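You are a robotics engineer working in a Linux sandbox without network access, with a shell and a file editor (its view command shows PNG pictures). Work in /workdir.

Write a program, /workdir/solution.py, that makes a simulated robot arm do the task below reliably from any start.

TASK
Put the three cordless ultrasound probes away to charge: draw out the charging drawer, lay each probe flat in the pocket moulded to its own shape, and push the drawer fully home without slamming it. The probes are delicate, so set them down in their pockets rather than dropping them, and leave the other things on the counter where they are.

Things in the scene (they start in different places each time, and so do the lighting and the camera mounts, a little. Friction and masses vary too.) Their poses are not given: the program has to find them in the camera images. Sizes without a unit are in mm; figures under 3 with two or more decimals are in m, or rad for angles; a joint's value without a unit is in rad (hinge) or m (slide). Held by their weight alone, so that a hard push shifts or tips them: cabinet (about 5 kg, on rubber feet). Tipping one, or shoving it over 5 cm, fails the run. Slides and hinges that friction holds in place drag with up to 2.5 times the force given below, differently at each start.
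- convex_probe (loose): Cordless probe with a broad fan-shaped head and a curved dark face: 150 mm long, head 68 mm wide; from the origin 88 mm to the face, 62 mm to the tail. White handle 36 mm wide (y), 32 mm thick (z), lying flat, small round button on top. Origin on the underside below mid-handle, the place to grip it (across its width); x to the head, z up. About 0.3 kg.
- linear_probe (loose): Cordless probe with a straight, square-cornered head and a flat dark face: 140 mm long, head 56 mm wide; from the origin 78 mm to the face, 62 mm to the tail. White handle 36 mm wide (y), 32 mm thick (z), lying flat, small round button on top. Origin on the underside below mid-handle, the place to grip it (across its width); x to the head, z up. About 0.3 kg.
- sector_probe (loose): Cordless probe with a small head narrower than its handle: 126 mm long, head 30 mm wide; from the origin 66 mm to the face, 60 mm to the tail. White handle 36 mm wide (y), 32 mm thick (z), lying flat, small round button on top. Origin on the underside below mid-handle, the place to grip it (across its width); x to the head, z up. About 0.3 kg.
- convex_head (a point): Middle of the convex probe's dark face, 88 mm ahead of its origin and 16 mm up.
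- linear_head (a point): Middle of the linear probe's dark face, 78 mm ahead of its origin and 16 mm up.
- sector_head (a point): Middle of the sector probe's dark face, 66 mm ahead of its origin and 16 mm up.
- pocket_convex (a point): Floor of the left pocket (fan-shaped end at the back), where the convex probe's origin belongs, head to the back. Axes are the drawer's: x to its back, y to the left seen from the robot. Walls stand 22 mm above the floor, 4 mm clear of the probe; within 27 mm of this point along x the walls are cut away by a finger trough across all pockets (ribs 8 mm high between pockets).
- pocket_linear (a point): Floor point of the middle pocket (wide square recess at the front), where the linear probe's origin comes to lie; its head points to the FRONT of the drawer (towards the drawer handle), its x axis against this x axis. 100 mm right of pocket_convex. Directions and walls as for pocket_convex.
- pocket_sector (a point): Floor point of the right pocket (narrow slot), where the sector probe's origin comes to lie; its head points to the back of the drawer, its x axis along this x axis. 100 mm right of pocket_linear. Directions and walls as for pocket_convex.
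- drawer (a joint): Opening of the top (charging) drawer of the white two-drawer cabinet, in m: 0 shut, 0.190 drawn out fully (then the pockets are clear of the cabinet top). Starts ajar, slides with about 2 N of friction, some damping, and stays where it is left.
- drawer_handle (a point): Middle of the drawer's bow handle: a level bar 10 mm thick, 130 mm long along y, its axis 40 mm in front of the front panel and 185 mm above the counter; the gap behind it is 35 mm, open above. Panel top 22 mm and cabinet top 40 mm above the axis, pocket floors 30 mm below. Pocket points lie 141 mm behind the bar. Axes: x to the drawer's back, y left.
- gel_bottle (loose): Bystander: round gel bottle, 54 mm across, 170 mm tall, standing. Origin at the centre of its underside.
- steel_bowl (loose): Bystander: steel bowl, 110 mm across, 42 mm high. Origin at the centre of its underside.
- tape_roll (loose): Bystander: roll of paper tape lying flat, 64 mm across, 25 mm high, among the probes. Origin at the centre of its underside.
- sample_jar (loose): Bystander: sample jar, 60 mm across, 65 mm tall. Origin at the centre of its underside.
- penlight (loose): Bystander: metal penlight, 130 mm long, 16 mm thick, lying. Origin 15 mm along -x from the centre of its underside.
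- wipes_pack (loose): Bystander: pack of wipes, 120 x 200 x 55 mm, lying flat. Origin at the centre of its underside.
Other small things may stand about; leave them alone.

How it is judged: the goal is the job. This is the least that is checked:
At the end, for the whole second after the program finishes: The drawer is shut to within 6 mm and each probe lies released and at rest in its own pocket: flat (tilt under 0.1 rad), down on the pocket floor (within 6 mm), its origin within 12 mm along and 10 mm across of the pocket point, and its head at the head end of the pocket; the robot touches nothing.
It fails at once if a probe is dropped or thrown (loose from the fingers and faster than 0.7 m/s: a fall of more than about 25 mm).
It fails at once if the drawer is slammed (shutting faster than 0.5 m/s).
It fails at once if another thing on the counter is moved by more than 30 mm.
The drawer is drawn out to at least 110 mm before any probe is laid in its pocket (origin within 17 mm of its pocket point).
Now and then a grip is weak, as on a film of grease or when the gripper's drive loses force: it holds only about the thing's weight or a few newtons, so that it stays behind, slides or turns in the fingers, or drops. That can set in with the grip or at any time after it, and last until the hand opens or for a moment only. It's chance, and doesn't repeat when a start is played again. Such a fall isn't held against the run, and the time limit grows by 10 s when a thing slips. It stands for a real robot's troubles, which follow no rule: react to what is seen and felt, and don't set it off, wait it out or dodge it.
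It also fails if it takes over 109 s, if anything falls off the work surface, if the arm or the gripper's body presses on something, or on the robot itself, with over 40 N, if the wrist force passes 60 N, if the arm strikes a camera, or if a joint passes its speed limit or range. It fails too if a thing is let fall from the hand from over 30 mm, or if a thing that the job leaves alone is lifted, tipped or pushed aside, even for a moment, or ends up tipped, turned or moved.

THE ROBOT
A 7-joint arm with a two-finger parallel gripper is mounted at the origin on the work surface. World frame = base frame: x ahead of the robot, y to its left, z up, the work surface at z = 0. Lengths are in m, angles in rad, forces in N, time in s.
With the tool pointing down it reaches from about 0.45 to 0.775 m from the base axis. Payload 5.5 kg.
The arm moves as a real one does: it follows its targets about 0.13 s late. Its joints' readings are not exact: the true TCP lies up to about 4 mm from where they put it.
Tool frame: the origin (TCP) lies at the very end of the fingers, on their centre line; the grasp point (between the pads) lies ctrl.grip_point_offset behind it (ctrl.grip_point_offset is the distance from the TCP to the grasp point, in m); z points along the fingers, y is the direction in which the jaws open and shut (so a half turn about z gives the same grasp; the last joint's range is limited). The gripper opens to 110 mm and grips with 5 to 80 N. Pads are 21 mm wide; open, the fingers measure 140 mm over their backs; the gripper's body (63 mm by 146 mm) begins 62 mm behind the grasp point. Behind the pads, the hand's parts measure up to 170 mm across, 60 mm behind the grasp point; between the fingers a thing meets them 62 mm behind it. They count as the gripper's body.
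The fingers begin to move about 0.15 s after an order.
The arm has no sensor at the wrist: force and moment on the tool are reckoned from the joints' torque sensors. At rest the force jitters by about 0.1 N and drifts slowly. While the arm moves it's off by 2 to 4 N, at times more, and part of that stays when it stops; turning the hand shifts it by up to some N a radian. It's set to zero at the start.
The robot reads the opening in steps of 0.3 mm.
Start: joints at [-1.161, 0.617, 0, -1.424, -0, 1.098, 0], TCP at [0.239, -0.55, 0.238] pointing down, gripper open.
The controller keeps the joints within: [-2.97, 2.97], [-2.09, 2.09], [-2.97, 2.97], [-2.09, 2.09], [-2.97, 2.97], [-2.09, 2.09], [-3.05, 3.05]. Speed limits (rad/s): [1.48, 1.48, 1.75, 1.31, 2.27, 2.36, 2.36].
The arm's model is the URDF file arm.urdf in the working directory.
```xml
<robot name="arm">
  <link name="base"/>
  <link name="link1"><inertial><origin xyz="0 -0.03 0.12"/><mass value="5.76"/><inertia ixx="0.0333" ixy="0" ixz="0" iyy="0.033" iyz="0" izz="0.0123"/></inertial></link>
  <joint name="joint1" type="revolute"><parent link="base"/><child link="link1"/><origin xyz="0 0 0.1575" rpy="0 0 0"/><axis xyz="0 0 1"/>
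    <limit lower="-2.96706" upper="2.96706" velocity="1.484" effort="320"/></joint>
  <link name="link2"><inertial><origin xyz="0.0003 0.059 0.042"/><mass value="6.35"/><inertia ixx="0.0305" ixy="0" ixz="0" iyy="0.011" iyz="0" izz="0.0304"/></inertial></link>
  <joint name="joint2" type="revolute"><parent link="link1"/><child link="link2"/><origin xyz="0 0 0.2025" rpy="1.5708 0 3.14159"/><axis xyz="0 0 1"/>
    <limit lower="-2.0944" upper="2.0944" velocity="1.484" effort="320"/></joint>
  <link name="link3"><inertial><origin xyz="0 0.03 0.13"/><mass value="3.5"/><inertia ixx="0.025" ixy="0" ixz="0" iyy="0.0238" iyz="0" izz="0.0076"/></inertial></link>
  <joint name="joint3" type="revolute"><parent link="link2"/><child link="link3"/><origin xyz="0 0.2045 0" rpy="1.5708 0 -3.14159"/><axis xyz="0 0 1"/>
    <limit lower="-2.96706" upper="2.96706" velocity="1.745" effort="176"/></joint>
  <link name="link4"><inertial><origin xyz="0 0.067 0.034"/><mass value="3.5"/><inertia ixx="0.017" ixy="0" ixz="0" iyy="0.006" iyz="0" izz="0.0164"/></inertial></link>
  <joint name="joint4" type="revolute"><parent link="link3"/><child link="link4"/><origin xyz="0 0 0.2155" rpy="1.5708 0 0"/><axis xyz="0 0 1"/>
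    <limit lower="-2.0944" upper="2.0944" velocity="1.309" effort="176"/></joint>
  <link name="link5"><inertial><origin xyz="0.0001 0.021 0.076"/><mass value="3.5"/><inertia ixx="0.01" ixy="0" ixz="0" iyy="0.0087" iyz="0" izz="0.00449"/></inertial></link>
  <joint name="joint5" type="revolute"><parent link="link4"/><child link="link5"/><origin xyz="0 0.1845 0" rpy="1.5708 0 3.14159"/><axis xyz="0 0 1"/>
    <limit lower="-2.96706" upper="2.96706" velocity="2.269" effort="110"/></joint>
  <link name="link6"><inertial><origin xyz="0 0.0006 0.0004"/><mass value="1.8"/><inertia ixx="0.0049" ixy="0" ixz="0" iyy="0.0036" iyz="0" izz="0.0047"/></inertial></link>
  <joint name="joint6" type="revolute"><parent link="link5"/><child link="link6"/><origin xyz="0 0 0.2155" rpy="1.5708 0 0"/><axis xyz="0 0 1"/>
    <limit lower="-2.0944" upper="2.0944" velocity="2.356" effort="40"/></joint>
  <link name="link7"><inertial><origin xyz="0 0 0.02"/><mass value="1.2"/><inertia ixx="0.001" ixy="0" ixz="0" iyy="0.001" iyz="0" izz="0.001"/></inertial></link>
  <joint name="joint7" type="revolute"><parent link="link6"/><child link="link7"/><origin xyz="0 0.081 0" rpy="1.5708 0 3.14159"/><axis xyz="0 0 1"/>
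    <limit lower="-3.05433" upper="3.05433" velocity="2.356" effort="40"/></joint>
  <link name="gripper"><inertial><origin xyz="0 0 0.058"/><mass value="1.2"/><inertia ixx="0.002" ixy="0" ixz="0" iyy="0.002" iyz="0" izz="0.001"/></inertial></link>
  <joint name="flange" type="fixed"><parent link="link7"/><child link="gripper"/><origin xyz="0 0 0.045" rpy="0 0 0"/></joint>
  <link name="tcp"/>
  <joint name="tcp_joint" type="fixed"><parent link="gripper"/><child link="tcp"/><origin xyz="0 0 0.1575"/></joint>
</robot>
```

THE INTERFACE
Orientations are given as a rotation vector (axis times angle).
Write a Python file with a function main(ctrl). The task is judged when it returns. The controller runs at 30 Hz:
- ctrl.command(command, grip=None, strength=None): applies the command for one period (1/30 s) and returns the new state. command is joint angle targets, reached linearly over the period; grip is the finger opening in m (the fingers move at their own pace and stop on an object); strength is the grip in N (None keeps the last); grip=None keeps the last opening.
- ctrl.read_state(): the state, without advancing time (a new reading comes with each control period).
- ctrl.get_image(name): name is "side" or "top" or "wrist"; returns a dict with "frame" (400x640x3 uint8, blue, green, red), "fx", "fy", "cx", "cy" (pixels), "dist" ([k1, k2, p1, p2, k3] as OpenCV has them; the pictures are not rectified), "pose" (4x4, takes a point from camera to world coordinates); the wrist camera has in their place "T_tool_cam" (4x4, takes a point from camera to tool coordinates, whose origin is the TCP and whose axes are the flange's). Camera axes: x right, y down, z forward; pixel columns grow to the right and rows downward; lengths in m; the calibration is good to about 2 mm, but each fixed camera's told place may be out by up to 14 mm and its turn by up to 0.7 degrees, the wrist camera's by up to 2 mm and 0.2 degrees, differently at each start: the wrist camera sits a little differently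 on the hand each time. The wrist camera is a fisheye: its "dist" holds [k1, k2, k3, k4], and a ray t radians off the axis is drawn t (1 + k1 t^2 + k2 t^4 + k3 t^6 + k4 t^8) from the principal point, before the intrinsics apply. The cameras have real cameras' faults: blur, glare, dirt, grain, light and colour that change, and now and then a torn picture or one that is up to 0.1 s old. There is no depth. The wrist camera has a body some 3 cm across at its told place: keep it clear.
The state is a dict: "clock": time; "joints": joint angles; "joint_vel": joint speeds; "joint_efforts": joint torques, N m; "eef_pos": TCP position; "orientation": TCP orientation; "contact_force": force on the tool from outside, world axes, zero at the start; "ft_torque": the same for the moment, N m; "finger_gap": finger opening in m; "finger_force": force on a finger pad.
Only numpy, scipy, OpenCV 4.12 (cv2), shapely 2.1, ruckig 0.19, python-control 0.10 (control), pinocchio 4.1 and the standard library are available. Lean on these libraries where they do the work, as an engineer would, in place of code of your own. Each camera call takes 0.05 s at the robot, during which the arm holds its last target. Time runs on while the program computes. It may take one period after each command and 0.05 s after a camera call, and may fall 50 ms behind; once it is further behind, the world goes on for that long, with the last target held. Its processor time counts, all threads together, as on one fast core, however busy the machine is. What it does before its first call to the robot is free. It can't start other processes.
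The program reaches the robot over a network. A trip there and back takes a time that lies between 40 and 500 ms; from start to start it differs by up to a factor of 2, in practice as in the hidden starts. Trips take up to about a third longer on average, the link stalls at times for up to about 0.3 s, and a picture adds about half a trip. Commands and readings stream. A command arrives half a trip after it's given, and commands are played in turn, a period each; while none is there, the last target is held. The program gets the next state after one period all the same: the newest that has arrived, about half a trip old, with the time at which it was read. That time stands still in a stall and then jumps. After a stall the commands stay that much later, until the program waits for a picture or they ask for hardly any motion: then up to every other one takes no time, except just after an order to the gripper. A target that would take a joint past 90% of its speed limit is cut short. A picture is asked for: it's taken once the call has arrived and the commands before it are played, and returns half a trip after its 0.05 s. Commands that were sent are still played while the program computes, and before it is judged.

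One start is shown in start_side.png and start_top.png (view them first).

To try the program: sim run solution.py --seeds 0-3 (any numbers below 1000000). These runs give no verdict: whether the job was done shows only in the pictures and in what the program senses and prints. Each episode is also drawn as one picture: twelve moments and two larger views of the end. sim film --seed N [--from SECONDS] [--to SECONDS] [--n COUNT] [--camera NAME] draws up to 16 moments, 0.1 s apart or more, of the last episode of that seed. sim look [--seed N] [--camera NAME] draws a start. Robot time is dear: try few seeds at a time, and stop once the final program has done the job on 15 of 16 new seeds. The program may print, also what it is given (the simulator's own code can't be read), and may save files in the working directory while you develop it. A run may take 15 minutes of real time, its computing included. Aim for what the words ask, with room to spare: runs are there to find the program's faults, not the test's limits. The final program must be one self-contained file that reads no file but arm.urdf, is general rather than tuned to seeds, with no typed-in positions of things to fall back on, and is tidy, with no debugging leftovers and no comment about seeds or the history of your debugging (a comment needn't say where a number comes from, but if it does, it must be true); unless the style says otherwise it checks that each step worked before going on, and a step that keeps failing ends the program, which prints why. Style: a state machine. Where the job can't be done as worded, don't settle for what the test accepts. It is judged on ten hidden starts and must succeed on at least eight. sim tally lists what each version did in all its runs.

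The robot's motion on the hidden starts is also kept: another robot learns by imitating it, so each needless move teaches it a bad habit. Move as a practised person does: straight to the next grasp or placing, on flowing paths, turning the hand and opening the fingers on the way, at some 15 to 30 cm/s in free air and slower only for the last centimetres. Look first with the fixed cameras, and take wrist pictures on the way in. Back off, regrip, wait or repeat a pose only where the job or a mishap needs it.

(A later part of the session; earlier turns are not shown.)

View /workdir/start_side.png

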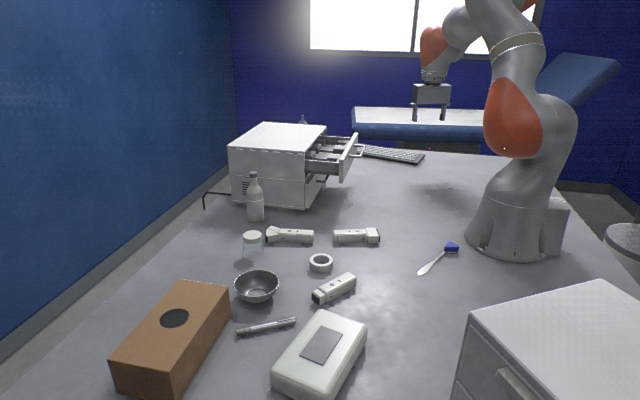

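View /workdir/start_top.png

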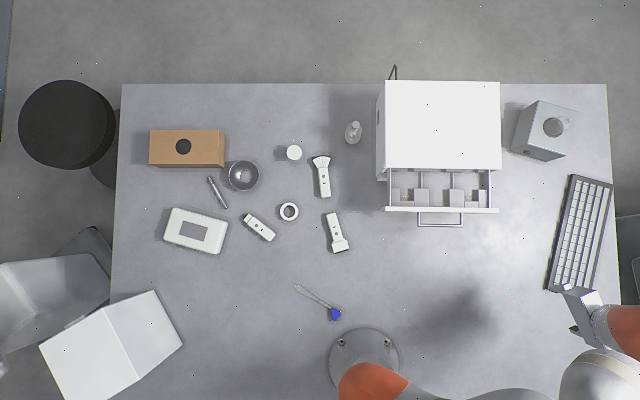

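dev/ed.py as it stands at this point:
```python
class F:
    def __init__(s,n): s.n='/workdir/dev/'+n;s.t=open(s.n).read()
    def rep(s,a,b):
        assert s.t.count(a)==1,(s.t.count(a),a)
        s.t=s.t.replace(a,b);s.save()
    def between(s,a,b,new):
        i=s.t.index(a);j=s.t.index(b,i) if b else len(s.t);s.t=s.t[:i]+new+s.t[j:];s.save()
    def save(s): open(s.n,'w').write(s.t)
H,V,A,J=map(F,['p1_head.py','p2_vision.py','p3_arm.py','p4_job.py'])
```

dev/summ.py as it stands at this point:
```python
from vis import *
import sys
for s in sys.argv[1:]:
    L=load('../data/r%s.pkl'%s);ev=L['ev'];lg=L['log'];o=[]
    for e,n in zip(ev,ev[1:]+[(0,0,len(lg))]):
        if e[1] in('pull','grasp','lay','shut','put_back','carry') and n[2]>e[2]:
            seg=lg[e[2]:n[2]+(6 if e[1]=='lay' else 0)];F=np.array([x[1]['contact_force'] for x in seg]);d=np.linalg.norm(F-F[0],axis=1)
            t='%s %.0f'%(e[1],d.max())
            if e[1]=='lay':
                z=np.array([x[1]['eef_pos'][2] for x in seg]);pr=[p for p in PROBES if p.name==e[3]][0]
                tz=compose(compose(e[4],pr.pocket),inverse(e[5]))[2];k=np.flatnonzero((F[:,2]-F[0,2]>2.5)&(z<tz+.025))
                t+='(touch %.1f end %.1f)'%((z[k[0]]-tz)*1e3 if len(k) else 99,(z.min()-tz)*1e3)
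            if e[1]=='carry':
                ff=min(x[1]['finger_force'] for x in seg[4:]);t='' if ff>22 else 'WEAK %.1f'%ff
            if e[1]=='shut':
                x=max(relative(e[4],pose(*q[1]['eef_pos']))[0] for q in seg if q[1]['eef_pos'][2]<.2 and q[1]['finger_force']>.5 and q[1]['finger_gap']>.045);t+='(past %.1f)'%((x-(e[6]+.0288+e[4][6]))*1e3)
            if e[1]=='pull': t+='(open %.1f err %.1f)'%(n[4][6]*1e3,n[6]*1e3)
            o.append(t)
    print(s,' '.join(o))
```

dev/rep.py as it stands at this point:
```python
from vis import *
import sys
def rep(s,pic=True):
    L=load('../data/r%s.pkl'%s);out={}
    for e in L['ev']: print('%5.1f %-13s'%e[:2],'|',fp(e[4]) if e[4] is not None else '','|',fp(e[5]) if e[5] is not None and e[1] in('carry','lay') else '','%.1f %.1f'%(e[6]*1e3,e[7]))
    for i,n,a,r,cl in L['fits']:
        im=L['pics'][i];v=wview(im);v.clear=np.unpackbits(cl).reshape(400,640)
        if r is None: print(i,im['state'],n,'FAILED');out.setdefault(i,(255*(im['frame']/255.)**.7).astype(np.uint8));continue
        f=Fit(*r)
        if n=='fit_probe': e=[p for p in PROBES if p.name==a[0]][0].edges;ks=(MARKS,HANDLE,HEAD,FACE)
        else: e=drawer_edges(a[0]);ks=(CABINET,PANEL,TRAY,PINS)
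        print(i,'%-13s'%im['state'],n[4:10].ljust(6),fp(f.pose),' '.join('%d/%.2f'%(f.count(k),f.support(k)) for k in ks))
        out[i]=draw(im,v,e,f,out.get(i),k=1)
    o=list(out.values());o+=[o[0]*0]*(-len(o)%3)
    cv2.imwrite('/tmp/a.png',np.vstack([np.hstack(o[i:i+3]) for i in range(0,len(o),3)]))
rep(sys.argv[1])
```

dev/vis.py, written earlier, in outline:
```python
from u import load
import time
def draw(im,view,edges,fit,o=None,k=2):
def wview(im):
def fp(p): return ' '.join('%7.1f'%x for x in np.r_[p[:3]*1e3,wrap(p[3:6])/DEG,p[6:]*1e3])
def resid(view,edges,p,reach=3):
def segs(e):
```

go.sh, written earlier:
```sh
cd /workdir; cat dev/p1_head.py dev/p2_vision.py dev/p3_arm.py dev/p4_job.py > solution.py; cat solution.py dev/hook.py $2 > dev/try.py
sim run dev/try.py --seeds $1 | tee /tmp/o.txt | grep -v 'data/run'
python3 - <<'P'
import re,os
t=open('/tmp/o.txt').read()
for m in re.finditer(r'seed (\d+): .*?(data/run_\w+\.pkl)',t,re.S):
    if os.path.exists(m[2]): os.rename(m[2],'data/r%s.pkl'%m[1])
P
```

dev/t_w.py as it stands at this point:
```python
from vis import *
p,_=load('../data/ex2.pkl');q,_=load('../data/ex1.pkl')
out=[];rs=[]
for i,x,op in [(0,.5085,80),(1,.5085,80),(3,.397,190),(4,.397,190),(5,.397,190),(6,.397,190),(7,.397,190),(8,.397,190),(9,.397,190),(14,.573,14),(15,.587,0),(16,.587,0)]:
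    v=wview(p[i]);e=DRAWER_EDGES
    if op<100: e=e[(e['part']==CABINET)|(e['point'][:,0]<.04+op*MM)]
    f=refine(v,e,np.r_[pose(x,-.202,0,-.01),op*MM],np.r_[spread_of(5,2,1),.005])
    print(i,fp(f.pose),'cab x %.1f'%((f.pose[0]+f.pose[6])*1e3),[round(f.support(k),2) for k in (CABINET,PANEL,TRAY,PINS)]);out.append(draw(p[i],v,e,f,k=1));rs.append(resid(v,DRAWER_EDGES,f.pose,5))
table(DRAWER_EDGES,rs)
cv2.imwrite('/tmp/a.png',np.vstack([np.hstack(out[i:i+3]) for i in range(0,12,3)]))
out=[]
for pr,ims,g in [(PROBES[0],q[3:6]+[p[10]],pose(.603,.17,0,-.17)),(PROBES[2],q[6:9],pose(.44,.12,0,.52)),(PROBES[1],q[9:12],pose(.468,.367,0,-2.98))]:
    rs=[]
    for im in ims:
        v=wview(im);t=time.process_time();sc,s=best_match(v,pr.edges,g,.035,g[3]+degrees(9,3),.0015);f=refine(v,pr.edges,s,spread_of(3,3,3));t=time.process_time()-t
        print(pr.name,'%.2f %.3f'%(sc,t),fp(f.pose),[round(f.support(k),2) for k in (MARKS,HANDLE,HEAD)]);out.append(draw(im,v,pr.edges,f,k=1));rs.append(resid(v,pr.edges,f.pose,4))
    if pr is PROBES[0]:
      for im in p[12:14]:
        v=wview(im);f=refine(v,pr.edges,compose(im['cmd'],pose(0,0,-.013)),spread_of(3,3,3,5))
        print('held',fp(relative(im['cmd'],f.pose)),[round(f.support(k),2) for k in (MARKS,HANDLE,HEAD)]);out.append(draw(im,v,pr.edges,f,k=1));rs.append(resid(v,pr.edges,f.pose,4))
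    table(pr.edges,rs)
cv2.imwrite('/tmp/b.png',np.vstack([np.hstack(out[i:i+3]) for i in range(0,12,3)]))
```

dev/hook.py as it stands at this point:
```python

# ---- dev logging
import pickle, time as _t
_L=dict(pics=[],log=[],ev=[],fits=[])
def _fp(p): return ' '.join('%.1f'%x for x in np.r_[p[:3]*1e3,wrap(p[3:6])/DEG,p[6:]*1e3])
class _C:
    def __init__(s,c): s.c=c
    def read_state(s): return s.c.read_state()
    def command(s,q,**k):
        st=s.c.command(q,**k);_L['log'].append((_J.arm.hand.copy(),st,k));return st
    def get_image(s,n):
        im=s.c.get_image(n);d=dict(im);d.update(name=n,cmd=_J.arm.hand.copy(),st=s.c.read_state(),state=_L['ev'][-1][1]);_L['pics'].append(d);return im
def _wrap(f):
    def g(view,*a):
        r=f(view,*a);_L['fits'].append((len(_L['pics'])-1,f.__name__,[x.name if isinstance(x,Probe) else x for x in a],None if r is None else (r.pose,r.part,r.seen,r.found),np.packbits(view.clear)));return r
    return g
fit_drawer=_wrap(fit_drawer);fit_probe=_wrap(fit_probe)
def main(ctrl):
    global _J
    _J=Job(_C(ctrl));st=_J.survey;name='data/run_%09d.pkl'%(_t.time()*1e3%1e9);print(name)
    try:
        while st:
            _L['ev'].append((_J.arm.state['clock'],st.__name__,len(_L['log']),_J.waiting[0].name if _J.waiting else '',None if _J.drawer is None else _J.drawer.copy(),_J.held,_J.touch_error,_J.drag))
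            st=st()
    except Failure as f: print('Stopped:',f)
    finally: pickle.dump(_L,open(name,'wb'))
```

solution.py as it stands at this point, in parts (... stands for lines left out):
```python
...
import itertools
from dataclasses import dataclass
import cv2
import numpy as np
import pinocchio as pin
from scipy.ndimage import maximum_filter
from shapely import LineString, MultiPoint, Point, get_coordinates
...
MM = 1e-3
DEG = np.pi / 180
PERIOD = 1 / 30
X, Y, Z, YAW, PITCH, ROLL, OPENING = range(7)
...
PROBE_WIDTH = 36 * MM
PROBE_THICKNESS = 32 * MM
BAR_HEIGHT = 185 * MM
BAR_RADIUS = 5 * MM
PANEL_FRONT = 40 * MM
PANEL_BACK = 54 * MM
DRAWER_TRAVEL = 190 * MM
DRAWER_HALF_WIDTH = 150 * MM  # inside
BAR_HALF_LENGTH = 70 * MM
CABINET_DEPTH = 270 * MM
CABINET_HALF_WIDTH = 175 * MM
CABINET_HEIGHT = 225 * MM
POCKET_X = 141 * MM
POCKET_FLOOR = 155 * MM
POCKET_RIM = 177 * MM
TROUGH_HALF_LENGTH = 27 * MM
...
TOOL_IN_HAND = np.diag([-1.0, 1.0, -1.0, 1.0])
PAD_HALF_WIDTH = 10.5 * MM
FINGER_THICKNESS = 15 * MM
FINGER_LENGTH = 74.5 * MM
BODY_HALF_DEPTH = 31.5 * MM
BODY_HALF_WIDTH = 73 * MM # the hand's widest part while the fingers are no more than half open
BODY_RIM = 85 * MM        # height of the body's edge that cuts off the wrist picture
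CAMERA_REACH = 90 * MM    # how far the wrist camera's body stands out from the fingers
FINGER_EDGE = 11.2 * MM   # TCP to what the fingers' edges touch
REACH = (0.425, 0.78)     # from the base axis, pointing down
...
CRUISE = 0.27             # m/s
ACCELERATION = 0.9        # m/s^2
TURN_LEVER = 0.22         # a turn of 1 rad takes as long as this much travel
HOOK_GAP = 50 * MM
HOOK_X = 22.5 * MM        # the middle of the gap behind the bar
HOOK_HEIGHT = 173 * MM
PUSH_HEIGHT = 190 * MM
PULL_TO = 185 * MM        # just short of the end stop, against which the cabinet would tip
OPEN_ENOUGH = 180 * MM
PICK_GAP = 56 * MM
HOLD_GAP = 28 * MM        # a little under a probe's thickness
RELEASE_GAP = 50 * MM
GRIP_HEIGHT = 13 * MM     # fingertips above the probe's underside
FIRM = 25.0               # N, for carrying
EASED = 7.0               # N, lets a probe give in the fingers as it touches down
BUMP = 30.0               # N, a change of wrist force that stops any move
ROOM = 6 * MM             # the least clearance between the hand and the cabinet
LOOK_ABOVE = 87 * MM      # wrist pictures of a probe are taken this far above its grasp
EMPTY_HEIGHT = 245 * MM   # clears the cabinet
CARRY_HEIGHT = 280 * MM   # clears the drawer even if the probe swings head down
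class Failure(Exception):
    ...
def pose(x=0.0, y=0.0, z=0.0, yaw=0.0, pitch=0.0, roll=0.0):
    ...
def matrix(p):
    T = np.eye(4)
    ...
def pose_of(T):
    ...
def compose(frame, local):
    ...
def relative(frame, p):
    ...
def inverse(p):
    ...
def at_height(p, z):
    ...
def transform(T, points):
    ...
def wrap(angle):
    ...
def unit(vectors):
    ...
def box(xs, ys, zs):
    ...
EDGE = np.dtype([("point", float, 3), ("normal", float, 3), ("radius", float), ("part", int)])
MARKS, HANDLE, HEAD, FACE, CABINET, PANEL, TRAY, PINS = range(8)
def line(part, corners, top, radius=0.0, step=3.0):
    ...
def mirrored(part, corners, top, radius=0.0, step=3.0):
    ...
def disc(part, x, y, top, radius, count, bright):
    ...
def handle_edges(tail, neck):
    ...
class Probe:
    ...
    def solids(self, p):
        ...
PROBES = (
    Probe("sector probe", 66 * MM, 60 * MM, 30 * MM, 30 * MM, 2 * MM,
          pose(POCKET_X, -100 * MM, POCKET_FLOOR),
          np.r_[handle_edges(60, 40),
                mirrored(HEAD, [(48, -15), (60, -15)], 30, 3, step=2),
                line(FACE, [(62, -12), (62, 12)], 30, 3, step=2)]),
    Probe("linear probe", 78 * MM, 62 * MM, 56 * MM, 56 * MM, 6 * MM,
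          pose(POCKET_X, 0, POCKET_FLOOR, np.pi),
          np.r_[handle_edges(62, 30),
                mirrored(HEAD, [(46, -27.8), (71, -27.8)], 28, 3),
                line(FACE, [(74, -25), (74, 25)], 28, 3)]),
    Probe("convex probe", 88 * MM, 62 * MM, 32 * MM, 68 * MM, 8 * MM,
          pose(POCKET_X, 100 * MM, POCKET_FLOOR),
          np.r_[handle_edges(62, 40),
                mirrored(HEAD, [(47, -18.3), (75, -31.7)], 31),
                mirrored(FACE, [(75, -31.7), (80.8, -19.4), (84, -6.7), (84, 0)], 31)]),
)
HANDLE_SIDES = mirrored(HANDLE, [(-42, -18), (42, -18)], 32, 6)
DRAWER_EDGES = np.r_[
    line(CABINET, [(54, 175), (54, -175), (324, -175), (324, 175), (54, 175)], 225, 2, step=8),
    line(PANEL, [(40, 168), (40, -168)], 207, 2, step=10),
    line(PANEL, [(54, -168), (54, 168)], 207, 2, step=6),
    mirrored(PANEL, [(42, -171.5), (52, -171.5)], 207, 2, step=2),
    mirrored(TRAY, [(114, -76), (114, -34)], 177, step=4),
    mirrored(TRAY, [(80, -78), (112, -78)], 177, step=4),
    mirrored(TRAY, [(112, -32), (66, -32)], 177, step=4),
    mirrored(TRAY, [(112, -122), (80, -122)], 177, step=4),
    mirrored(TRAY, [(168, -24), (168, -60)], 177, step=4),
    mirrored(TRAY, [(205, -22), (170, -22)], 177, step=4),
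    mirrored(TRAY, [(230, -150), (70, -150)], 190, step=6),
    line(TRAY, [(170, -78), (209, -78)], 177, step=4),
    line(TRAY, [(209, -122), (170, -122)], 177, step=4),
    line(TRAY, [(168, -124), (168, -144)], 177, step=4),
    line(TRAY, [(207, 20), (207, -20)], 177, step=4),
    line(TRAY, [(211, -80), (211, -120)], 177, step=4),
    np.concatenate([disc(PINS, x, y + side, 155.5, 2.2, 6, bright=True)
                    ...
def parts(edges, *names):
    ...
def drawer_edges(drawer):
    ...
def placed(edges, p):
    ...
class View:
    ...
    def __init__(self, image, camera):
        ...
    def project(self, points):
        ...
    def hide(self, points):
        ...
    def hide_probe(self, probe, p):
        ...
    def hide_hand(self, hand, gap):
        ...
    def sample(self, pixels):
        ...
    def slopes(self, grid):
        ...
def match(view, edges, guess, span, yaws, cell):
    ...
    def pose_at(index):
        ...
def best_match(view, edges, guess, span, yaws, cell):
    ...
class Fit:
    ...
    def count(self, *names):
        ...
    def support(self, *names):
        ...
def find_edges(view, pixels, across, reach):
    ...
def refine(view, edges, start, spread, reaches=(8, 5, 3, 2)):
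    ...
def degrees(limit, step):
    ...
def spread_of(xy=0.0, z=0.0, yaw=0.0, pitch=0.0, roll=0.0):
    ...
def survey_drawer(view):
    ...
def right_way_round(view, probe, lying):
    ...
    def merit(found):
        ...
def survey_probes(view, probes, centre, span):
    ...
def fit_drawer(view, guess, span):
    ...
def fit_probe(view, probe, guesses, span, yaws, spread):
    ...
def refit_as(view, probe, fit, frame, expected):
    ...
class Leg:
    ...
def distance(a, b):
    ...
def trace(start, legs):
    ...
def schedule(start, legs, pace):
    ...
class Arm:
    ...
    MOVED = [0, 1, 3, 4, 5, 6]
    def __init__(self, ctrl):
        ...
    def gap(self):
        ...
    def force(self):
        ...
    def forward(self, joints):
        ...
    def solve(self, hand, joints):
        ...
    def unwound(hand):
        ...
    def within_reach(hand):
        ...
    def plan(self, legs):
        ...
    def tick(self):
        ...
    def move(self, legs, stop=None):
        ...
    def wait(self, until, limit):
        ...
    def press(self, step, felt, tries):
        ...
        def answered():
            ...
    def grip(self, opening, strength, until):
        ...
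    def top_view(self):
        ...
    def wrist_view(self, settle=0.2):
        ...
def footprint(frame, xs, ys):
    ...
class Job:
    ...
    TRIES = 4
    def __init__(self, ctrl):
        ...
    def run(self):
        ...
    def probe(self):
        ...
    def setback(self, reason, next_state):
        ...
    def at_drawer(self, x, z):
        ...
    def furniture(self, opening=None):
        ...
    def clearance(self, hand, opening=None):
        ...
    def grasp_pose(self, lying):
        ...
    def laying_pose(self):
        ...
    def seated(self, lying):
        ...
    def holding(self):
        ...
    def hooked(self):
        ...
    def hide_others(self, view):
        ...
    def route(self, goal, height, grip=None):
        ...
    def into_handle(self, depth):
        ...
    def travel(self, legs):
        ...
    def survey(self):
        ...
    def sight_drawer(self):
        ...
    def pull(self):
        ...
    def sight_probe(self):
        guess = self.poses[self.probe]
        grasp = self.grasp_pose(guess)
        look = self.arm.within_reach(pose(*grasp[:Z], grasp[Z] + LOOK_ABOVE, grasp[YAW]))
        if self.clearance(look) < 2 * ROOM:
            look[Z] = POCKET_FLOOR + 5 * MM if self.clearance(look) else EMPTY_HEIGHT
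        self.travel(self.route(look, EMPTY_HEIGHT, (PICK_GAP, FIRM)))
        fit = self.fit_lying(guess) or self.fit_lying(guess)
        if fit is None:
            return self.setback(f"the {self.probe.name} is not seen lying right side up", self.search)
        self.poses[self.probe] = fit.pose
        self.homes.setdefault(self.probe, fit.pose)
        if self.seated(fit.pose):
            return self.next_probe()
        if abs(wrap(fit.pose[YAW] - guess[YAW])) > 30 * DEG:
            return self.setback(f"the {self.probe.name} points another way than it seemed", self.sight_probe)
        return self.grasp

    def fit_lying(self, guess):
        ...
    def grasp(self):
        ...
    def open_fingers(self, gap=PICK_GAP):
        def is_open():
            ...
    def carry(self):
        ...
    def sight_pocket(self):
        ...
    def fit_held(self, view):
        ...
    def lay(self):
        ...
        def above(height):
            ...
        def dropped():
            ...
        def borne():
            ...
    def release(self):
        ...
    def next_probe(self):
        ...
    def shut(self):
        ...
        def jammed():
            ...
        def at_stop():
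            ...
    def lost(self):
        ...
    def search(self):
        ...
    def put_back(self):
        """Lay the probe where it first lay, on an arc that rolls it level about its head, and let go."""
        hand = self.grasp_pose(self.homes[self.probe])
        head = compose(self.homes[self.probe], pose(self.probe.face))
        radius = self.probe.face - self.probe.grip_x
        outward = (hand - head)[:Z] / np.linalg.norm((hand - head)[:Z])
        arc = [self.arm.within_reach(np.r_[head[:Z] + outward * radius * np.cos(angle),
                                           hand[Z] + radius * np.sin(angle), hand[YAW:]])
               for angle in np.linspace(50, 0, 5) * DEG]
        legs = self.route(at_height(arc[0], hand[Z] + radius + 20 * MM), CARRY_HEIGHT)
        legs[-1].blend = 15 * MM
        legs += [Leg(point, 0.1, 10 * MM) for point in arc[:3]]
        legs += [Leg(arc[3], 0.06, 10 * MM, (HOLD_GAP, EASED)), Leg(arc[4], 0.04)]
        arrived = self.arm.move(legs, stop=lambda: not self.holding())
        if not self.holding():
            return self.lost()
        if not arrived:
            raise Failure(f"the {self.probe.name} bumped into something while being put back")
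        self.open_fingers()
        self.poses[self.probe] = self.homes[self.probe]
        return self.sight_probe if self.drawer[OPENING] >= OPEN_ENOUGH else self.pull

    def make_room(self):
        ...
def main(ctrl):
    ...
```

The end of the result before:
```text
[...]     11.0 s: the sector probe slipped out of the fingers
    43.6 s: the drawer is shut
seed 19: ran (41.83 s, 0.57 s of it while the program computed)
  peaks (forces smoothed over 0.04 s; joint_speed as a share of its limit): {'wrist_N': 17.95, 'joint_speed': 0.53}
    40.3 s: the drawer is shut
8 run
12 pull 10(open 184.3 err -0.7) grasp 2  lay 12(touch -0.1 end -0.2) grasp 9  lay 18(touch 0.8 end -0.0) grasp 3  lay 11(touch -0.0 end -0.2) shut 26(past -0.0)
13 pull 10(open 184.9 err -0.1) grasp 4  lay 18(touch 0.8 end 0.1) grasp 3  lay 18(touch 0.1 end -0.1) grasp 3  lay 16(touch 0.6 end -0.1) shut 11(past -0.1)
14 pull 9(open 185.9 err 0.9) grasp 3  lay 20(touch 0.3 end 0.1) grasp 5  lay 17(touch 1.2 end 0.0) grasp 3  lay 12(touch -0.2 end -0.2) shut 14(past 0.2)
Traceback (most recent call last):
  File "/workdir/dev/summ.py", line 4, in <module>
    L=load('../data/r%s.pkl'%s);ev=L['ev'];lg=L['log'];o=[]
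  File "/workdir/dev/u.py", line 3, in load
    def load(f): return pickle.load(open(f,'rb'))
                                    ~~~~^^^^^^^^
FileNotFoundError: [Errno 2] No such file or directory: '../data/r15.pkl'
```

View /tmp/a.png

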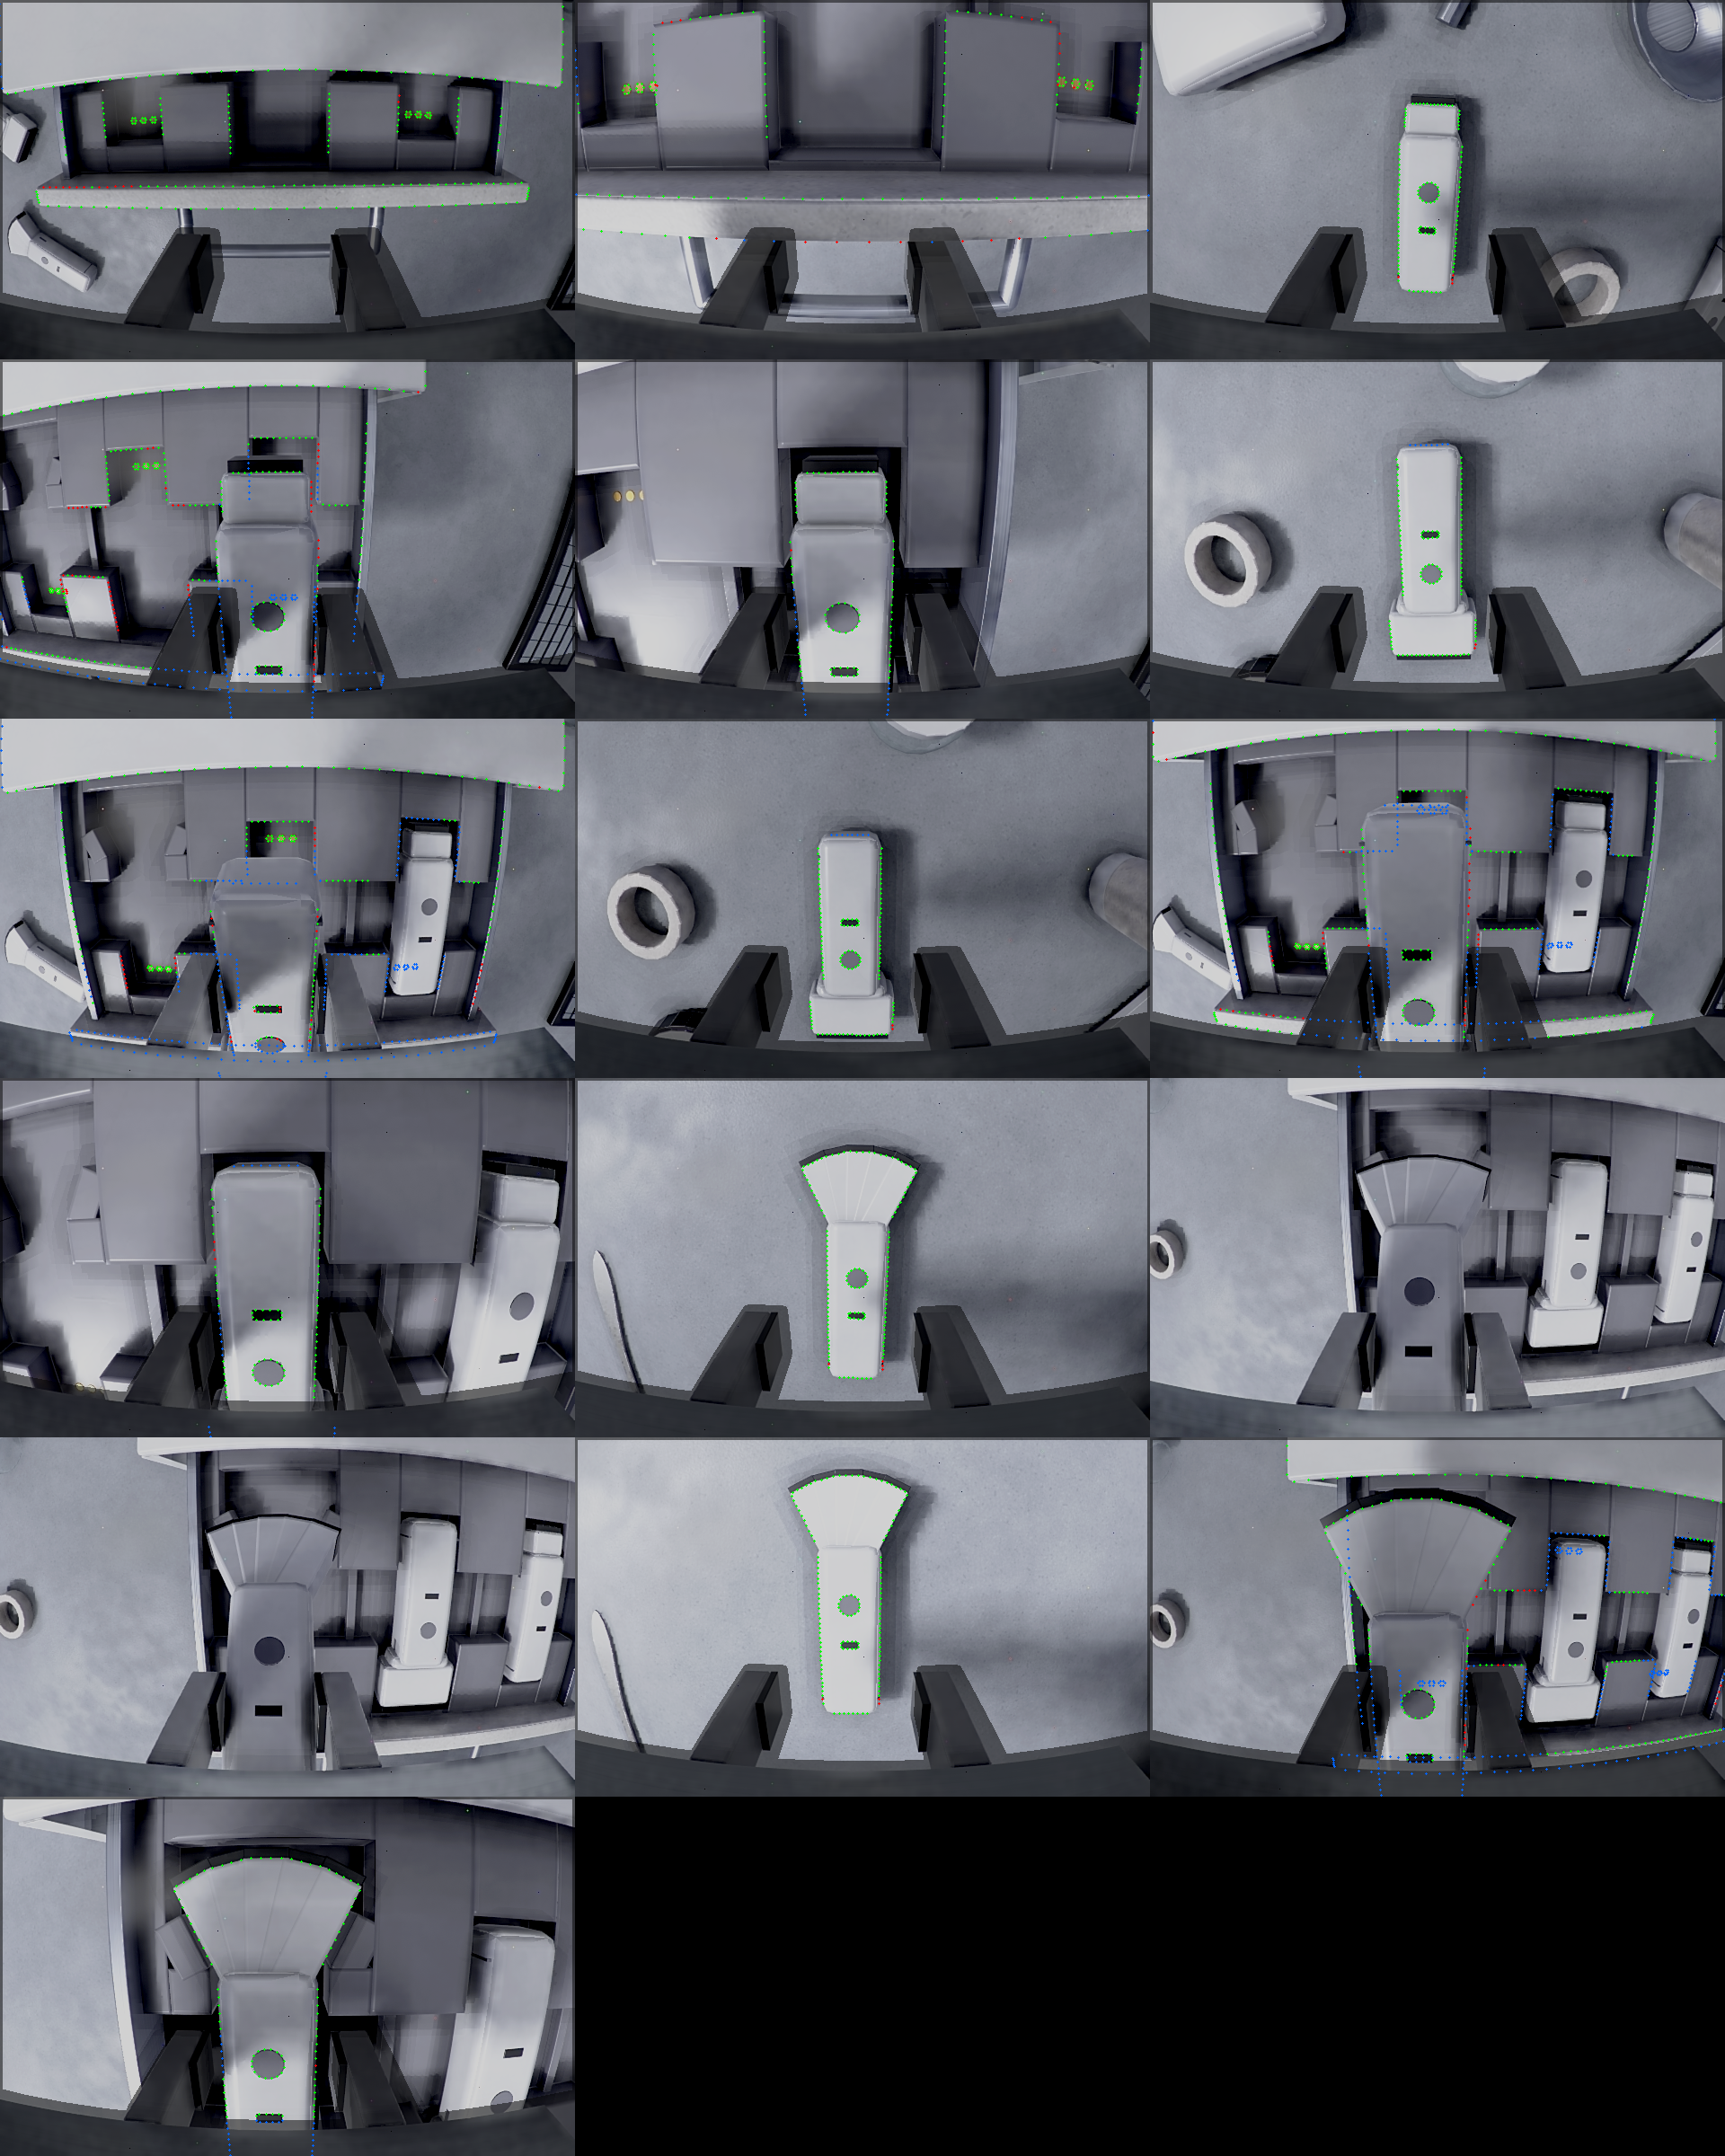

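```bash
cd /workdir/dev; sed -i "s/name='data\/run_%09d.pkl'%(_t.time()\*1e3%1e9)/name='data\/run_%s.pkl'%__import__('os').urandom(6).hex()/" hook.py; python3 - <<'E'
from ed import *
J.between("        if self.clearance(look) < 2 * ROOM:","        self.travel(self.route(look, EMPTY_HEIGHT, (PICK_GAP",'''        if self.clearance(look) == 0:
            return self.make_room
        if self.clearance(look) < 2 * ROOM:
            look[Z] = CABINET_HEIGHT - FINGER_LENGTH + 10 * MM
''')
J.rep('''        hand = self.grasp_pose(self.homes[self.probe])
        head = compose(self.homes[self.probe], pose(self.probe.face))
''','''        home = self.homes[self.probe]
        aside = compose(self.drawer, pose(y=np.sign(relative(self.drawer, home)[Y]) * 5 * MM)) - self.drawer[:OPENING]
        while self.clearance(self.grasp_pose(home), PULL_TO) < 1.5 * ROOM:
            home = home + aside
        hand = self.grasp_pose(home)
        head = compose(home, pose(self.probe.face))
''')
J.rep("self.poses[self.probe] = self.homes[self.probe]","self.poses[self.probe] = home")
E
cat > room.py <<'E'
ROOM=.016
E
cat > rim.py <<'E'
# dev fault: the first attempt at each pocket is aimed badly
_lp=Job.laying_pose;_seen=set();_lay=Job.lay
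def _l(self):
    n=self.probe.name
    if n not in _seen:
        _seen.add(n);self.held=self.held+{'s':pose(y=.009),'l':pose(x=.008),'c':pose(y=-.007)}[n[0]]
    return _lay(self)
_l.__name__='lay';Job.lay=_l
E
bash go.sh 7 dev/room.py | grep -v drawn; python3 summ.py 7; bash go.sh 13 dev/rim.py | grep -v drawn;  python3 summ.py 13; python3 rep.py 13 | grep -v '|'
python3 - <<'E'
from vis import *
import matplotlib;matplotlib.use('Agg');import matplotlib.pyplot as P
L=load('../data/r12.pkl');t=np.array([x[1]['clock'] for x in L['log']]);p=np.array([x[1]['eef_pos'] for x in L['log']]);k=np.r_[True,np.diff(t)>.02];t=t[k];p=p[k]
f,a=P.subplots(3,1,figsize=(15,13));a[0].plot(t[1:],np.linalg.norm(np.diff(p,axis=0),axis=1)/np.diff(t))
for e in L['ev']:a[0].text(e[0],.3,e[1],rotation=90,fontsize=8)
a[1].plot(-p[:,1],p[:,2]);a[1].axis('equal');a[2].plot(-p[:,1],p[:,0]);a[2].axis('equal');P.tight_layout();P.savefig('/tmp/b.png',dpi=80)
E
```

View /tmp/b.png

View /tmp/a.png

```text
seed 7: ran (59.43 s, 0.65 s of it while the program computed)
  peaks (forces smoothed over 0.04 s; joint_speed as a share of its limit): {'wrist_N': 13.51, 'joint_speed': 0.51}
  printed:
    16.6 s: the sector probe is in its pocket
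    19.5 s: the drawer is in the way of the linear probe
    24.4 s: the drawer is shut
    44.3 s: the linear probe is in its pocket
    52.9 s: the convex probe is in its pocket
    57.9 s: the drawer is shut
1 run
7 pull 9(open 185.3 err 0.3) grasp 9  lay 17(touch 0.2 end -0.0) shut 14(past 0.3) grasp 4 put_back 11 pull 9(open 184.8 err 0.1) grasp 7  lay 17(touch 0.2 end -0.1) grasp 4  lay 14(touch 0.9 end -0.2) shut 13(past 0.2)
seed 13: ran (39.59 s, 1.24 s of it while the program computed)
  peaks (forces smoothed over 0.04 s; joint_speed as a share of its limit): {'wrist_N': 13.12, 'joint_speed': 0.42}
  printed:
    16.2 s: the sector probe is not seen seated in its pocket
    17.9 s: the sector probe is not seen lying right side up
    19.1 s: the sector probe is not seen lying right side up
    25.6 s: the fingers did not close on the sector probe
    29.6 s: the fingers did not close on the sector probe
    34.1 s: the fingers did not close on the sector probe
    Stopped: the fingers did not close on the sector probe, 4 times
1 run
13 pull 10(open 184.9 err -0.1) grasp 4  lay 17(touch 20.5 end -0.5) grasp 5 grasp 9 grasp 8 grasp 5
1 sight_drawer  drawer   532.0  -195.7     2.2    -8.5     0.0     0.0    65.2 49/0.94 100/1.00 37/0.66 36/1.00
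2 pull          drawer   413.6  -178.4     1.0    -8.6     0.0     0.0   185.0 0/0.00 48/0.86 42/0.61 34/0.94
3 sight_probe   probe    454.2   391.6     1.5    27.6     0.0     0.0 28/1.00 68/0.97 12/1.00 12/1.00
4 sight_pocket  probe    537.4  -297.0   266.4    -8.5     0.5     0.0 28/1.00 11/0.69 8/0.67 12/1.00
4 sight_pocket  drawer   413.9  -178.7     1.8    -8.6     0.0     0.0   184.5 33/1.00 25/1.00 90/0.75 20/0.87
5 release fit_probe FAILED
6 sight_probe fit_probe FAILED
7 sight_probe fit_probe FAILED
8 search fit_probe FAILED
8 search fit_probe FAILED
8 search fit_probe FAILED
10 search fit_probe FAILED
10 search        probe    536.6  -297.9   161.8    -8.9     2.0   -18.1 25/0.89 23/0.42 6/0.50 12/1.00
10 search fit_probe FAILED
11 sight_probe   probe    535.4  -310.0   168.9    -8.5     0.9   -42.6 28/1.00 39/1.00 0/0.00 12/1.00
12 sight_probe   probe    535.2  -312.1   170.8    -8.4     0.6   -47.7 28/1.00 39/1.00 0/0.00 12/1.00
13 sight_probe fit_probe FAILED
14 sight_probe   probe    535.2  -313.1   172.3    -8.3     0.7   -54.8 28/1.00 39/1.00 0/0.00 12/1.00
15 sight_probe   probe    535.2  -313.4   173.9    -8.3     0.5   -59.9 27/0.96 39/1.00 0/0.00 12/1.00
```

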